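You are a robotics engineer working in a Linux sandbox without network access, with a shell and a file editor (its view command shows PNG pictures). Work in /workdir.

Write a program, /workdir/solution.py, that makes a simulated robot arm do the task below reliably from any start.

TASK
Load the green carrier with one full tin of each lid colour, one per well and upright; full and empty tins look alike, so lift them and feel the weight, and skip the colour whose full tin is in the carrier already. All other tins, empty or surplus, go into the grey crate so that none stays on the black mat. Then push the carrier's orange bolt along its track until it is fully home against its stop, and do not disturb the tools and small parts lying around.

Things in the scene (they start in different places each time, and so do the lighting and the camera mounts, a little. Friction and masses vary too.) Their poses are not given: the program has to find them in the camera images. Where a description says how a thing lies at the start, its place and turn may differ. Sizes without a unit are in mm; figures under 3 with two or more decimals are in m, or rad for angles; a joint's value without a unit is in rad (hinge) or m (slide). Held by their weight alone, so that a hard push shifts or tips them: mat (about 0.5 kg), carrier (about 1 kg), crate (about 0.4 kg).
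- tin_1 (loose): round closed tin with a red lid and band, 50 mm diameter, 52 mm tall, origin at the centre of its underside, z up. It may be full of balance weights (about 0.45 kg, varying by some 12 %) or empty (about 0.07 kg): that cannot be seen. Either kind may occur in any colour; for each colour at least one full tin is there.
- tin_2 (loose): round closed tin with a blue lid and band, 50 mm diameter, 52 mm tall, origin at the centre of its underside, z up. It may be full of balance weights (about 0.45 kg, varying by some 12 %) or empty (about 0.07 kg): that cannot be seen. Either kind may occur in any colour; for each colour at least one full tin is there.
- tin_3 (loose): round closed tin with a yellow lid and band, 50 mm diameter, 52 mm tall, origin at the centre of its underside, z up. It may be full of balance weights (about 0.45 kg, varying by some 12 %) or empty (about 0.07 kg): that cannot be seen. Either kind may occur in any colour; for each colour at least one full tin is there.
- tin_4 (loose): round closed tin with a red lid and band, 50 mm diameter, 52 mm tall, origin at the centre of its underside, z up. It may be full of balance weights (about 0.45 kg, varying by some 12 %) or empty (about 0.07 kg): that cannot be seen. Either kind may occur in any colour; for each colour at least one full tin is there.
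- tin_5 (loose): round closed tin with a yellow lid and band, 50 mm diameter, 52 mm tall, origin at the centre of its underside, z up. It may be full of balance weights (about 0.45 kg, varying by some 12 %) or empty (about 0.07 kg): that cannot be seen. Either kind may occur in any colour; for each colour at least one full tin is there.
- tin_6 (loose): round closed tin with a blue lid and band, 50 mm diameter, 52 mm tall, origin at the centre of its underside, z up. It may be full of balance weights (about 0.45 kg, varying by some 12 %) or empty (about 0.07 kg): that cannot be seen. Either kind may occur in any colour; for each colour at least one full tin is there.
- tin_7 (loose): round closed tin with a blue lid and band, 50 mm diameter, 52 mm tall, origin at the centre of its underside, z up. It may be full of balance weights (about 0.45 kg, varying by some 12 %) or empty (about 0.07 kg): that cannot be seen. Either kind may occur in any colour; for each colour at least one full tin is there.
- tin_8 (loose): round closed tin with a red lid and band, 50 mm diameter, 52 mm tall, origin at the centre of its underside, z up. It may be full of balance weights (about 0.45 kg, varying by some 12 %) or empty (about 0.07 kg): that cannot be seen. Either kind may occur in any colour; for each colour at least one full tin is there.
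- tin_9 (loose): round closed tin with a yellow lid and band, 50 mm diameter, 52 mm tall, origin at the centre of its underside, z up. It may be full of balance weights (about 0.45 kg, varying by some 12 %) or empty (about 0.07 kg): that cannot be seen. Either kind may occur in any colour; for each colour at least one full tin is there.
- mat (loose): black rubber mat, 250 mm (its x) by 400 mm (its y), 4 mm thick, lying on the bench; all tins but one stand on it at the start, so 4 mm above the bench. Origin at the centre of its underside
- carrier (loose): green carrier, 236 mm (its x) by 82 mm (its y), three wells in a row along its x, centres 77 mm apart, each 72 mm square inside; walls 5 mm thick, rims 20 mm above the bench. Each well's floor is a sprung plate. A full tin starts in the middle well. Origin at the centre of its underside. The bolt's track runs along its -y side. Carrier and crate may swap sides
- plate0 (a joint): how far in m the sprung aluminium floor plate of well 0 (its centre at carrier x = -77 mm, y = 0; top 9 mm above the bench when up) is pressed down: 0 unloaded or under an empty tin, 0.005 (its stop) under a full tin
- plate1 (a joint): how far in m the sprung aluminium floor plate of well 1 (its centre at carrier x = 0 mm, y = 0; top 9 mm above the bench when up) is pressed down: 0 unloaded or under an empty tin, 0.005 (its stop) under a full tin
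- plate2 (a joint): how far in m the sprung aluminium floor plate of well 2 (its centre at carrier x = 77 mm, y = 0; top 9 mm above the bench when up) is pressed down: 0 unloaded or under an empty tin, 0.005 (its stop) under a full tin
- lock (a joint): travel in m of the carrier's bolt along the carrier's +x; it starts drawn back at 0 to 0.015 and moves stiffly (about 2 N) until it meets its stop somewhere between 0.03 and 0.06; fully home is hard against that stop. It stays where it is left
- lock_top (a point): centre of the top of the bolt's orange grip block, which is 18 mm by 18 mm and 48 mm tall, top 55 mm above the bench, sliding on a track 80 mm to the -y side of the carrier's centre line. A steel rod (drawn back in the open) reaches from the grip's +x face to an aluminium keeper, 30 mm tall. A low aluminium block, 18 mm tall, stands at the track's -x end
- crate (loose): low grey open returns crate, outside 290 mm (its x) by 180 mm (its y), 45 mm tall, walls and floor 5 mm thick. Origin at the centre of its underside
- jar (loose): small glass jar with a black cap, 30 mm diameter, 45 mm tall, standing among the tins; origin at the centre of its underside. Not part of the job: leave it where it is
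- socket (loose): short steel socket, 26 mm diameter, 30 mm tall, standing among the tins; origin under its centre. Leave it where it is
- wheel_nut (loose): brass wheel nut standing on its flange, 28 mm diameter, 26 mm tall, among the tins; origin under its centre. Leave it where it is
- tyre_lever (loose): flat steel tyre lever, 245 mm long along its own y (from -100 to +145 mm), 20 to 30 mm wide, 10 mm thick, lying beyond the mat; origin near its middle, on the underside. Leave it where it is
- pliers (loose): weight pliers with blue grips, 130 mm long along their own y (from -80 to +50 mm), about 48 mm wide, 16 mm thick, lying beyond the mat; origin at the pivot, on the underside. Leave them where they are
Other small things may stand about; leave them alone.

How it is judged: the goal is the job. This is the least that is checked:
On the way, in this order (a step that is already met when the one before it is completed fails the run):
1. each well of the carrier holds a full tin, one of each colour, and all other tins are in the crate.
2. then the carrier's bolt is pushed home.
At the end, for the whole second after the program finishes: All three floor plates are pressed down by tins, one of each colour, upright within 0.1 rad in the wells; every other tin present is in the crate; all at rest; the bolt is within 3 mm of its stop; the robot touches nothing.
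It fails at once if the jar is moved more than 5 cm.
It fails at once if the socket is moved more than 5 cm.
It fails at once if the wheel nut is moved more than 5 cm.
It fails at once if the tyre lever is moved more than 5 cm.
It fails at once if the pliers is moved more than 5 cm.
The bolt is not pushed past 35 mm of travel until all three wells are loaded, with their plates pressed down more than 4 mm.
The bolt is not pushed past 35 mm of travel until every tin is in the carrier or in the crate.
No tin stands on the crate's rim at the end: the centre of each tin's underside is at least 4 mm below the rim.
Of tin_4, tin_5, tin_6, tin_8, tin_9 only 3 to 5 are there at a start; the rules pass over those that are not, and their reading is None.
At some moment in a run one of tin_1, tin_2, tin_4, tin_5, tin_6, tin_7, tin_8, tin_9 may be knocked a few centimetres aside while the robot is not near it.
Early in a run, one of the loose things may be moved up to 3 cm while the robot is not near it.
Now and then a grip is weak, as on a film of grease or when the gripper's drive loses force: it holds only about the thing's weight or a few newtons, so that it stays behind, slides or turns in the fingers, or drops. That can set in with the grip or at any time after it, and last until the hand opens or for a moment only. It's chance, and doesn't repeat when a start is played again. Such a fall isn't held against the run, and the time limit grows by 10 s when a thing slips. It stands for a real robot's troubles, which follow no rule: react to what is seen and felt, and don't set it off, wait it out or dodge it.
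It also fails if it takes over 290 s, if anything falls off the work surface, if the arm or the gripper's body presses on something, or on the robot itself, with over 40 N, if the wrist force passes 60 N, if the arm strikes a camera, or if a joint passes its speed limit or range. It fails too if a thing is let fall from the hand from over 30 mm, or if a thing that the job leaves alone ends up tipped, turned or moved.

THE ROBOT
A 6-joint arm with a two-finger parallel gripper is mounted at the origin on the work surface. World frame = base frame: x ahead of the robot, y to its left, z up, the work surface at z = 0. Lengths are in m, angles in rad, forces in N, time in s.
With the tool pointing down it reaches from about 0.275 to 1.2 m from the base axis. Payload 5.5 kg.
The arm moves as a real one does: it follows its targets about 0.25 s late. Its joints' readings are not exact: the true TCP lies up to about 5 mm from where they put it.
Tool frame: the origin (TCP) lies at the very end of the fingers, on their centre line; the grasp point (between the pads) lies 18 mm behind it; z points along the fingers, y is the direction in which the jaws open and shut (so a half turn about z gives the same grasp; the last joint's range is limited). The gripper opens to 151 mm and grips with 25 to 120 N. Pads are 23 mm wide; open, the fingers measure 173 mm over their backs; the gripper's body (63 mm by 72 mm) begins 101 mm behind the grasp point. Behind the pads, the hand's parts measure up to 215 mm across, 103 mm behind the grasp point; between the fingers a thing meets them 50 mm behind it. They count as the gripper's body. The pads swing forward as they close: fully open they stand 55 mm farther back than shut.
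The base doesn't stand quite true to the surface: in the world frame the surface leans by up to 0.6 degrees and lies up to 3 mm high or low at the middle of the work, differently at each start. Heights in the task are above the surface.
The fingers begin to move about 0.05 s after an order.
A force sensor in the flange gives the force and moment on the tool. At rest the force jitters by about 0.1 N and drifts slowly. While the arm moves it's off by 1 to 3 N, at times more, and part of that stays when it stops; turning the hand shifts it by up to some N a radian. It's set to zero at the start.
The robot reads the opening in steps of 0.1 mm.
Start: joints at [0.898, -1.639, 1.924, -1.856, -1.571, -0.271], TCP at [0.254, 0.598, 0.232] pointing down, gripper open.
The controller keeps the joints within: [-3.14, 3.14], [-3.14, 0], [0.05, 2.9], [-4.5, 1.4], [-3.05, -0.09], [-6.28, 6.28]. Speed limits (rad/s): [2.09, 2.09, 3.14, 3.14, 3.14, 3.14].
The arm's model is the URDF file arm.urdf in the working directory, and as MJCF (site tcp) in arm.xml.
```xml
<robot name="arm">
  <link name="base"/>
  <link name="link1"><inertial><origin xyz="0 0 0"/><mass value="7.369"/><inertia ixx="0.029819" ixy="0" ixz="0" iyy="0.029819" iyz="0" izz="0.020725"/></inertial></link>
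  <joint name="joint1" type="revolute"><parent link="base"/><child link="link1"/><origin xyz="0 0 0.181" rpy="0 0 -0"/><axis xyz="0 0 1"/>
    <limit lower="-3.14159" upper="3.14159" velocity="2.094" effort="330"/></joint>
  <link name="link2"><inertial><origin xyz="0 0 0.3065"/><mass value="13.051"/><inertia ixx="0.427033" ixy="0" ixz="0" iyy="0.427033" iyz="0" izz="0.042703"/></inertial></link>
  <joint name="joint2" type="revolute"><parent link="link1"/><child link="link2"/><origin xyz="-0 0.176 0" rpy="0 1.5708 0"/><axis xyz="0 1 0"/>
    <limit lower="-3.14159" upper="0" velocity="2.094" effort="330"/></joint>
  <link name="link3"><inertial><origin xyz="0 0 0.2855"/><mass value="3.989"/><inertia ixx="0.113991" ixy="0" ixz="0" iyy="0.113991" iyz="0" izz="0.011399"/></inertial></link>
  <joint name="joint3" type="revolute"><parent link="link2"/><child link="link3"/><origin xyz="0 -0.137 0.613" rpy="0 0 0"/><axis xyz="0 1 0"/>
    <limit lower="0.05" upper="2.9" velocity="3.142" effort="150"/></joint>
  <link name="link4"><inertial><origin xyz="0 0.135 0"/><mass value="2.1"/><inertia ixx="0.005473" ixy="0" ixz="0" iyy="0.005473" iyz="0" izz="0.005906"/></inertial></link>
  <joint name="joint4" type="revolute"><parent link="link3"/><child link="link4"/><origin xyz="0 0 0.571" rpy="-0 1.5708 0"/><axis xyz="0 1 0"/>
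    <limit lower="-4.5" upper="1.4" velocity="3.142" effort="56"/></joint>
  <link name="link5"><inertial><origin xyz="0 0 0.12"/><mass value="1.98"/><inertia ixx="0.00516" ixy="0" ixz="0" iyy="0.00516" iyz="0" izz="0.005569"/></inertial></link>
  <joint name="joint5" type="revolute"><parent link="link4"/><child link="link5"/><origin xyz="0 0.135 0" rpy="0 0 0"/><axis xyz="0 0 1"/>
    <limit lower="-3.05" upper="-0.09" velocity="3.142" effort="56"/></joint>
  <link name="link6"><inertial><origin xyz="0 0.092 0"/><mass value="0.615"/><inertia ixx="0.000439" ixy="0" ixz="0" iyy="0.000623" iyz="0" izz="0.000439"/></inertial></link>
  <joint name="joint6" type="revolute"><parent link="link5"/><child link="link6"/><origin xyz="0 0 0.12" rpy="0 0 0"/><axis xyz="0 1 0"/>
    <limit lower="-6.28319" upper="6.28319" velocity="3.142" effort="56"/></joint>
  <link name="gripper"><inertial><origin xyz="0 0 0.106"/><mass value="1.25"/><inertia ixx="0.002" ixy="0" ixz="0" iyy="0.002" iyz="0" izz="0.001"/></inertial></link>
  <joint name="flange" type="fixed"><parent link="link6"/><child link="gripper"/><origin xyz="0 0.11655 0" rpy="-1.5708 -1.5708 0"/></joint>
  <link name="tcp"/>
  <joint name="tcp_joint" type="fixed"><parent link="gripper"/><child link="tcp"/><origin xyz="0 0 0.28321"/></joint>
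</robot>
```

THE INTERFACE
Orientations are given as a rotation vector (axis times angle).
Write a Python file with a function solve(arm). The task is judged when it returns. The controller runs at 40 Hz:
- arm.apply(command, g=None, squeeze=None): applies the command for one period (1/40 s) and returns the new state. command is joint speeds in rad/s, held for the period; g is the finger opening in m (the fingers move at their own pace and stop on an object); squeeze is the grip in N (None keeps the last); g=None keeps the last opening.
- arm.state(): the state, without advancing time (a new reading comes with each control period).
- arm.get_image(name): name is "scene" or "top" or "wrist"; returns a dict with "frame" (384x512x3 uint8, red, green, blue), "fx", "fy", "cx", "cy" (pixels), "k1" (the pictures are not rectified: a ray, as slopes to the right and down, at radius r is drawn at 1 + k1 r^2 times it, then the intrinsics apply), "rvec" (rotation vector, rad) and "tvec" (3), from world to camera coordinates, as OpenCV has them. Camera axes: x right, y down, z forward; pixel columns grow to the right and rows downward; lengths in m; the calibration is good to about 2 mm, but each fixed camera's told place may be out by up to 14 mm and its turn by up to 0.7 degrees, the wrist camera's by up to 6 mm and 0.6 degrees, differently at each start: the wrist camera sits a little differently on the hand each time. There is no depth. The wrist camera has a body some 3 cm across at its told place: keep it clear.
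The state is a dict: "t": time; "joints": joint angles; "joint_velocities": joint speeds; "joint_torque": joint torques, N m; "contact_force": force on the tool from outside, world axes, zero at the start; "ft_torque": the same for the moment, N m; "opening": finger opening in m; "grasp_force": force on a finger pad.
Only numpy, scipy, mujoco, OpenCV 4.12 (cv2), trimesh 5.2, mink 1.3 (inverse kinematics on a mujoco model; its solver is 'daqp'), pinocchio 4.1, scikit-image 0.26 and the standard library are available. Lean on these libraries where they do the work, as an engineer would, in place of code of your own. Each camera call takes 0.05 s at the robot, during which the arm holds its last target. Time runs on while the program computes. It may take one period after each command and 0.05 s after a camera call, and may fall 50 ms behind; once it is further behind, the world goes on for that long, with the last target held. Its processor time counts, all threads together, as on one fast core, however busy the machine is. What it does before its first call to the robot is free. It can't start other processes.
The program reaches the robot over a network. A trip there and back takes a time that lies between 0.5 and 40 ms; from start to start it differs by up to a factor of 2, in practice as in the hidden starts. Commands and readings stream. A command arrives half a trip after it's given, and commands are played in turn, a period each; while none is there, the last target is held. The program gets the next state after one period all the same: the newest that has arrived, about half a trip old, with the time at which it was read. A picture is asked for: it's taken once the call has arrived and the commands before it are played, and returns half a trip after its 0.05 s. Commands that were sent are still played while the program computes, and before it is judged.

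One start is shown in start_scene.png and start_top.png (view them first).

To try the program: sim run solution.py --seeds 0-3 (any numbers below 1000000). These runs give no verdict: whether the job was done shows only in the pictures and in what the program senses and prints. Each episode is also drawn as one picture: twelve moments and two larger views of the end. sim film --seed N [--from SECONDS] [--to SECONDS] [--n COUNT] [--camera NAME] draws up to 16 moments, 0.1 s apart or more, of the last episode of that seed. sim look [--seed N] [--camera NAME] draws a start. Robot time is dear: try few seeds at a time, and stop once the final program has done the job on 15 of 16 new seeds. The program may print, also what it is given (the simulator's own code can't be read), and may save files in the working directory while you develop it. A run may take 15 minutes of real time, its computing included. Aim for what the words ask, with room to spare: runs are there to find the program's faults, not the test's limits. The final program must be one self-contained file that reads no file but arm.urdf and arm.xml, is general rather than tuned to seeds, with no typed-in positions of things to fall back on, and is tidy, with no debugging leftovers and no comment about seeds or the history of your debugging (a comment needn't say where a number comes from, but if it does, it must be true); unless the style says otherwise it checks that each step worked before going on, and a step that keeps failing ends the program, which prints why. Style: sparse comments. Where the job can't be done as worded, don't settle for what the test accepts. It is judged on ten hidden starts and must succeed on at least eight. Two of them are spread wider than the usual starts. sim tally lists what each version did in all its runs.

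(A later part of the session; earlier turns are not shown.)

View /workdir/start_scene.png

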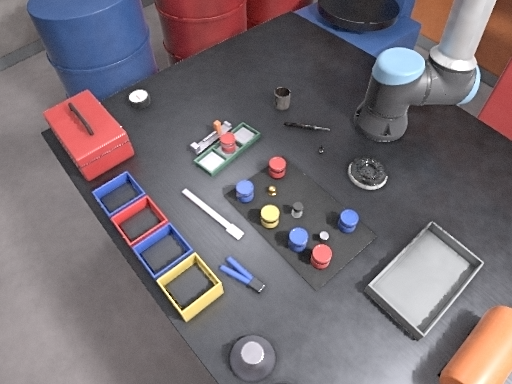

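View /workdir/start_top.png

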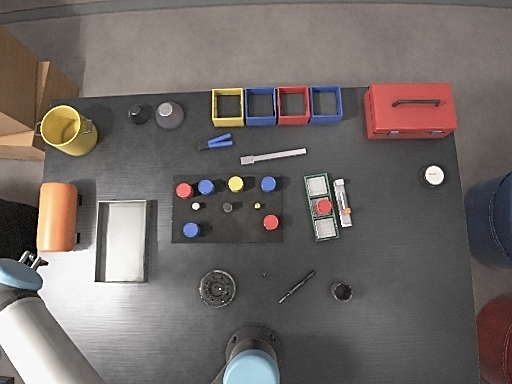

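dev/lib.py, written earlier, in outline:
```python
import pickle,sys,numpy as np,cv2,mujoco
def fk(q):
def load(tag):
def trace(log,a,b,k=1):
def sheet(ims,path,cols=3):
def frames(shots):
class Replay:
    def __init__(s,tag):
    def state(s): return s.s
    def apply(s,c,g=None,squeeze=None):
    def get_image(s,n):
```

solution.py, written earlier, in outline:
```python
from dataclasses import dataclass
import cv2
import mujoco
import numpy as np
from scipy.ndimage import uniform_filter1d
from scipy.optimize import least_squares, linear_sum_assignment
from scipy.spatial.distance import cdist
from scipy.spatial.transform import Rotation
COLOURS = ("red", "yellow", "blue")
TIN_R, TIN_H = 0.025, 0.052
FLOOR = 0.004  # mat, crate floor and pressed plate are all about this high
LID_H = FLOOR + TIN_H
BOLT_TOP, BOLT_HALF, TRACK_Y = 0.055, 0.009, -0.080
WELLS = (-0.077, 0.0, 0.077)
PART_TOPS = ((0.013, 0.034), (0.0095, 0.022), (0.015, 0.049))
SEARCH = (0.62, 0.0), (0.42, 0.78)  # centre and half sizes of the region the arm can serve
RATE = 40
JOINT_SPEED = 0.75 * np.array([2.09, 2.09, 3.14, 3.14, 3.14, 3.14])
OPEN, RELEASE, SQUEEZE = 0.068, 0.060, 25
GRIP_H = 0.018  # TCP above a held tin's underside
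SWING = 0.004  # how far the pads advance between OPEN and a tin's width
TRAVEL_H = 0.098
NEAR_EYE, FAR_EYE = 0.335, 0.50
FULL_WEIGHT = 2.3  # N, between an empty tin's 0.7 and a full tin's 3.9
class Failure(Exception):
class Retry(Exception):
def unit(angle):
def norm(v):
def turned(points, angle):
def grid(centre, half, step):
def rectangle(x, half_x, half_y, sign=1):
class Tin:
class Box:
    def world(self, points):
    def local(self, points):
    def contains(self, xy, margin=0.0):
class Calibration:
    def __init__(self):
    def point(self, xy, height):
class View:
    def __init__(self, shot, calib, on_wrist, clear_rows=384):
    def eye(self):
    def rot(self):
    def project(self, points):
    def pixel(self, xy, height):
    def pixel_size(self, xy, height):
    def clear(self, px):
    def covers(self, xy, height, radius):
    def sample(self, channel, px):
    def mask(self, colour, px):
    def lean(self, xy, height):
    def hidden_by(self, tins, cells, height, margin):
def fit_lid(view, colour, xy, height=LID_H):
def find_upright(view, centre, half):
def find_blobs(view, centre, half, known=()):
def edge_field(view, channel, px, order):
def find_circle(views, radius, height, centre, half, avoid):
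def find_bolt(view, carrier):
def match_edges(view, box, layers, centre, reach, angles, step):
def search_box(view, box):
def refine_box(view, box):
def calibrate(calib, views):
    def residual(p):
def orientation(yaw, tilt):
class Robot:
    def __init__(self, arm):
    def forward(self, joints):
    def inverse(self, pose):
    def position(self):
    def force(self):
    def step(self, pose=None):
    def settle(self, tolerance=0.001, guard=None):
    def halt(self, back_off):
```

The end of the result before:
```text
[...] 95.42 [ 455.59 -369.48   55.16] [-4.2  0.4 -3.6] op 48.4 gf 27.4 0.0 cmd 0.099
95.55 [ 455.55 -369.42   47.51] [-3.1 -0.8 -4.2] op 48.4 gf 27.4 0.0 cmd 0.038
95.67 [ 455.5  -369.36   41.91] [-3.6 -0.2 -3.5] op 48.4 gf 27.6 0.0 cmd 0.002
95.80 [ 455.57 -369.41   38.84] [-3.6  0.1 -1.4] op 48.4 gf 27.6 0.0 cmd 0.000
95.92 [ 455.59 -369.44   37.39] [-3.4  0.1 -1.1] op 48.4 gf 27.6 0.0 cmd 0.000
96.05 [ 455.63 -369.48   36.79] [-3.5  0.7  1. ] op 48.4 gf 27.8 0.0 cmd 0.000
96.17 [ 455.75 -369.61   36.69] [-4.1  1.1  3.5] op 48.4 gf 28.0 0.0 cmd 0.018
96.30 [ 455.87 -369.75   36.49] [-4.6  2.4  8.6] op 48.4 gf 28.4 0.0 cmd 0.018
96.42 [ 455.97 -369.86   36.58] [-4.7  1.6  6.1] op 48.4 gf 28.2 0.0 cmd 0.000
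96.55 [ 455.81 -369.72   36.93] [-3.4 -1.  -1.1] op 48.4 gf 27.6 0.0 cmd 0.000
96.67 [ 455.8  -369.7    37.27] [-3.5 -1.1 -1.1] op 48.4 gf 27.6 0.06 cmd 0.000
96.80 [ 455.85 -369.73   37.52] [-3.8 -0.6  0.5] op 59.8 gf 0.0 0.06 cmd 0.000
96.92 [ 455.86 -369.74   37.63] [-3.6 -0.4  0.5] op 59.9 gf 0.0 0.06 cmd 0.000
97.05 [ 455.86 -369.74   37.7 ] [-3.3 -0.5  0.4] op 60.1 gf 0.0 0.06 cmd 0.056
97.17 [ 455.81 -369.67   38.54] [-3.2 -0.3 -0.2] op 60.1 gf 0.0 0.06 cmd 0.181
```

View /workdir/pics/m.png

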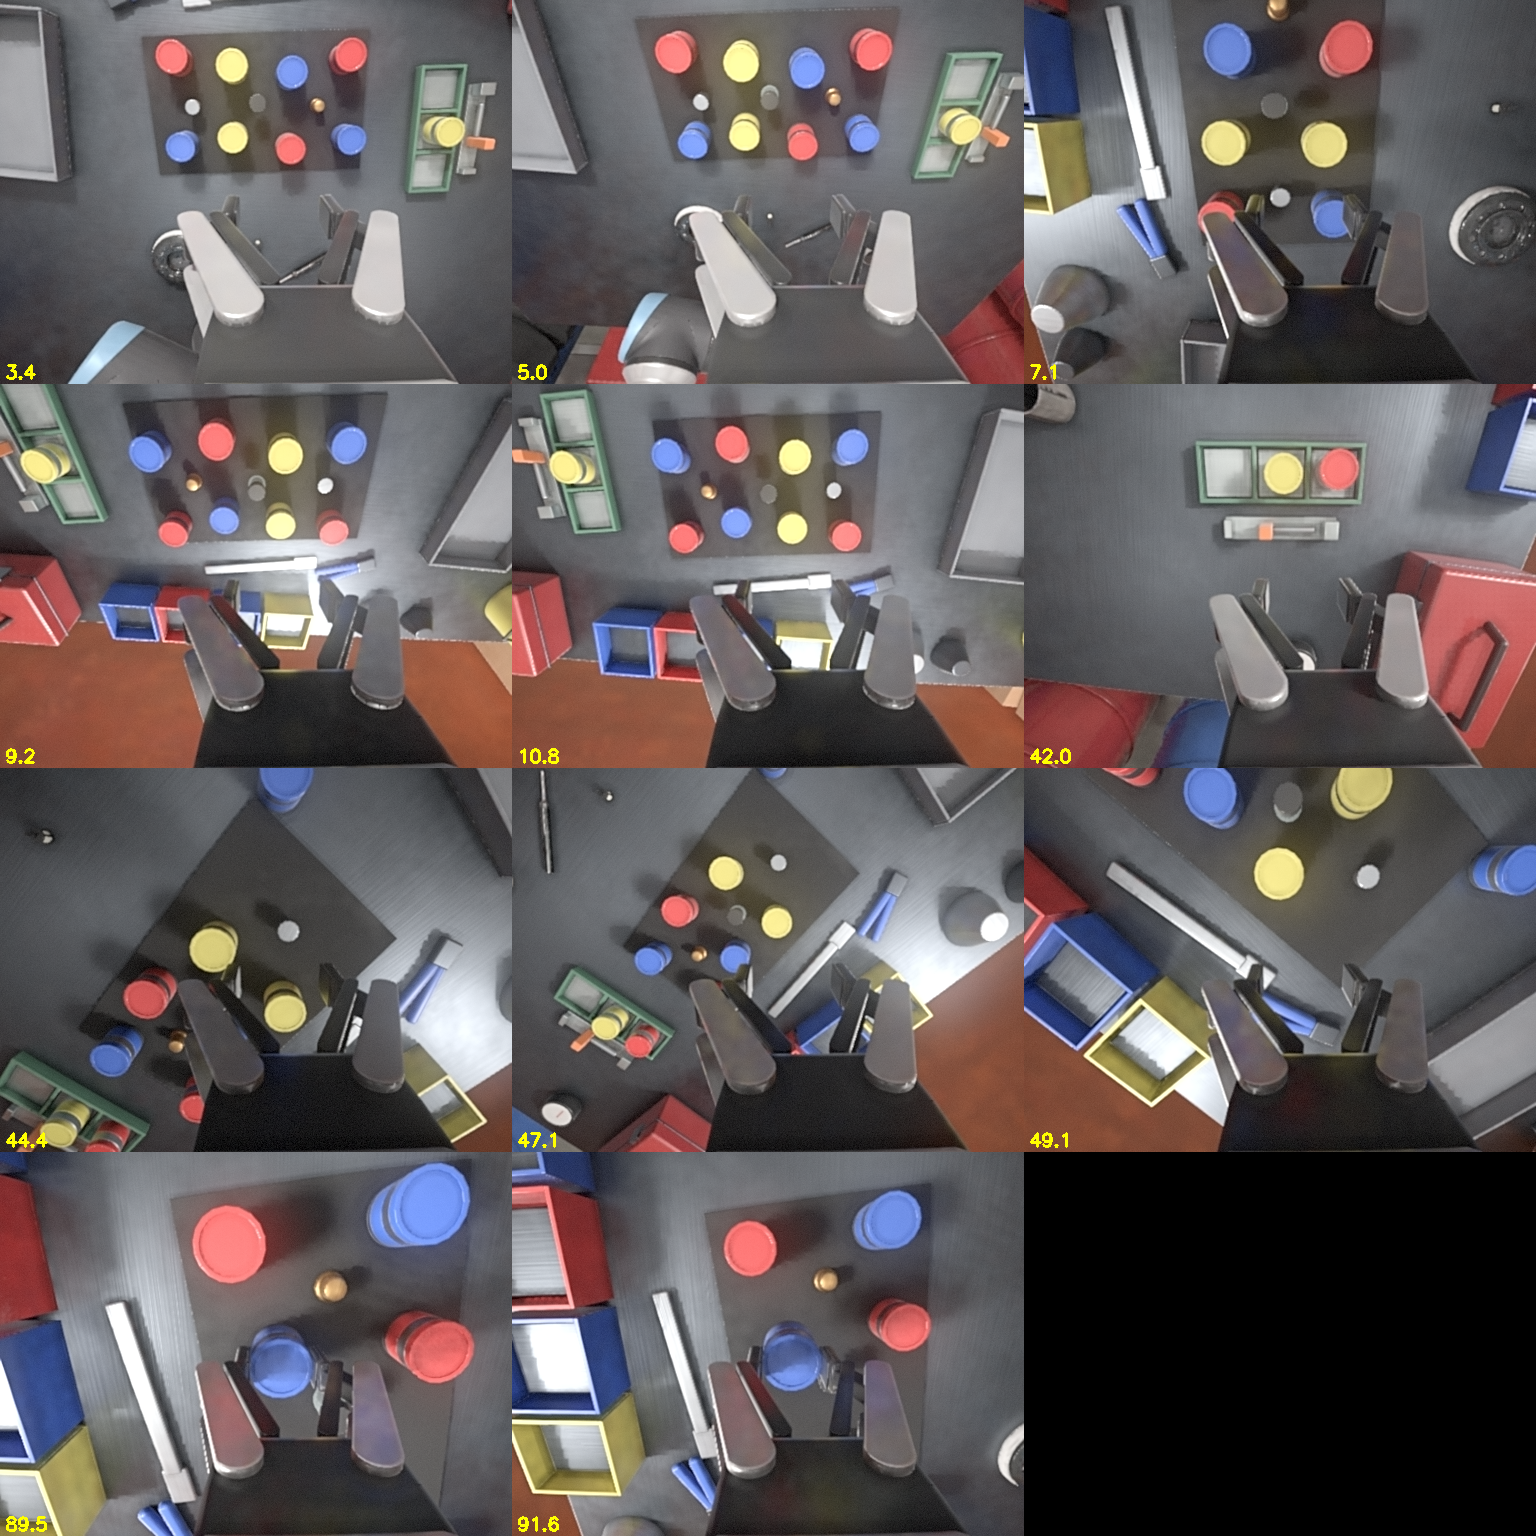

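```bash
cd /workdir; cat > dev/a5.py <<'E'
from lib import *
import solution as S
from scipy.optimize import least_squares
for tag,tt in (('1e2a',21.775),('9f64',22.69)):
    log,shots=load(tag)
    l=[l for l in log if abs(l['t']-tt)<1.5 and l['contact_force'][2]>3][0]; touch=fk(l['joints'])[0]
    for mode in ('plain','focal','bias','view','all','notilt'):
        cal=S.Calibration(); V=[S.View(s,cal,True,183) for s in [s for s in shots if s['name']=='wrist'][1:6]]
        if mode=='notilt': V=V[::2]
        f0=V[0].focal.copy(); ex=np.zeros(2+6*5); told=[(v.told_eye.copy(),v.told_rot.copy()) for v in V]
        for it in range(3):
            tins=[];G=[]
            for v in V:
                I=[];P=[]
                for s in S.find_upright(v,v.eye[:2],.3):
                    same=[t for t in tins if t.colour==s.colour and S.norm(t.xy-s.xy)<.03]
                    tins+=[] if same else [s]; I.append(tins.index(same[0] if same else s)); P.append(v.pixel(s.xy,S.LID_H))
                G.append((v,I,np.array(P)))
            pr=np.r_[np.repeat([.004,.007,.005,.008],[3,3,1,2]),.01 if mode in('focal','all') else 1e-6,.0005 if mode in('bias','all') else 1e-7,np.tile([.0005]*3+[.001]*3,5)*(1 if mode in('view','all') else 1e-3)]
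            n=len(pr)
            def res(u):
                p=u[:n]*pr; cal.mount,cal.plane=p[:6],p[6:9]; xy=u[n:].reshape(-1,2)*.005; out=[]
                for k,(v,I,P) in enumerate(G):
                    v.focal=f0*(1+p[9]); e=p[11+6*k:17+6*k]; v.told_eye=told[k][0]+e[:3]; v.told_rot=cv2.Rodrigues(e[3:])[0]@told[k][1]
                    le=v.lean(xy[I],S.LID_H); le=le/np.maximum(S.norm(le),.08)[:,None]
                    out.append((v.pixel(xy[I]-le*p[10],S.LID_H)-P).ravel())
                return np.concatenate(out+[.2*u[:n]])
            u=np.r_[np.zeros(n) if it==0 else u[:n],np.concatenate([t.xy for t in tins])/.005]
            u=least_squares(res,u,loss='soft_l1',f_scale=.5).x; r=res(u)[:-n]
        print(tag,mode,'rms %.2f'%r.std(),(u[:n]*pr)[:11],'touch err %.1f'%(1000*(touch[2]-cal.point(touch[:2],S.LID_H)[2])))
cal=S.Calibration(); V=[S.View(s,cal,True,183) for s in [s for s in shots if s['name']=='wrist'][1:6]]
for k in range(3): S.calibrate(cal,V)
s=[s for s in shots if 89<s['state']['t']<90][0]; v=S.View(s,cal,True,260)
for t in S.find_upright(v,v.eye[:2],.2):
    le=v.lean(t.xy,.03); 
    if S.norm(le)>.4:
        p=t.xy+le/S.norm(le)*.025; z=np.arange(0,.053,.002)
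        px=v.project(np.array([[cal.point(p,.004+h) for h in z]]))
        print(t.colour,S.norm(le));print((z*1000).astype(int));print(v.sample(t.colour,px).astype(int));print(v.sample('grey',px).astype(int))
E
python dev/a5.py
```

```text
1e2a plain rms 0.20 [-0.007  -0.0039 -0.0018  0.0002 -0.0223  0.0086  0.0042 -0.0096  0.0077  0.      0.    ] touch err -3.2
1e2a focal rms 0.19 [-0.007  -0.004  -0.0017 -0.0019 -0.022   0.008   0.0037 -0.0093  0.0075  0.0083  0.    ] touch err -2.8
1e2a bias rms 0.19 [-0.0069 -0.0036 -0.0021 -0.0003 -0.0223  0.0092  0.0033 -0.0094  0.0077  0.      0.0003] touch err -2.4
1e2a view rms 0.09 [-0.0032 -0.0035 -0.0011 -0.0013 -0.0094 -0.0051  0.004  -0.0087  0.0083  0.      0.    ] touch err -2.9
1e2a all rms 0.07 [-0.0031 -0.0032 -0.001  -0.0032 -0.0093 -0.0047  0.0026 -0.0083  0.0082  0.0036  0.0004] touch err -1.5
1e2a notilt rms 0.15 [-0.0062 -0.0042 -0.0001 -0.0005 -0.0171 -0.004   0.0016  0.0052  0.0012  0.     -0.    ] touch err -1.6
9f64 plain rms 0.27 [ 0.0058  0.0022 -0.0065 -0.0079 -0.0043  0.0107  0.0009 -0.0215  0.0024 -0.      0.    ] touch err -2.9
9f64 focal rms 0.27 [ 0.0058  0.0022 -0.0066 -0.0069 -0.0044  0.011   0.0012 -0.0214  0.0024 -0.0038  0.    ] touch err -3.2
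9f64 bias rms 0.25 [ 0.0057  0.0024 -0.0059 -0.0088 -0.0041  0.0101 -0.0008 -0.0218  0.0014 -0.      0.0008] touch err -1.4
9f64 view rms 0.11 [ 0.0045  0.0001 -0.0068 -0.0032 -0.0029 -0.0015  0.0009 -0.0207  0.0017  0.      0.    ] touch err -3.0
9f64 all rms 0.10 [ 0.0044  0.0008 -0.0058 -0.0054 -0.003  -0.002  -0.0009 -0.0208  0.0012  0.0005  0.0007] touch err -1.3
9f64 notilt rms 0.10 [ 0.0052  0.0014 -0.0021 -0.0092 -0.0026 -0.0008 -0.004  -0.0011 -0.0014 -0.     -0.    ] touch err 0.8
red 0.7221345200004383
[ 0  2  4  6  8 10 12 14 16 18 20 22 24 26 28 30 32 34 36 38 40 42 44 46 48 50 52]
[[ 12  15  19  25  35  50  63  74  81  86  89  92  94  94  89  76  57  41  31  29  34  50  72  92 103 109 113]]
[[ 41  43  43  44  50  71  67  69  73  75  78  82  83  87  92  91  65  53  58  61  63  82  93  91  93  95 126]]
blue 0.5489868051515897
[ 0  2  4  6  8 10 12 14 16 18 20 22 24 26 28 30 32 34 36 38 40 42 44 46 48 50 52]
[[13 15 21 30 43 58 73 85 92 96 97 97 95 90 82 67 49 33 23 22 30 48 68 84 89 86 59]]
[[ 85 111 113 115 141 165 167 166 169 172 174 175 176 177 183 185 151 124 121 118 123 169 184 171 172 181 203]]
```

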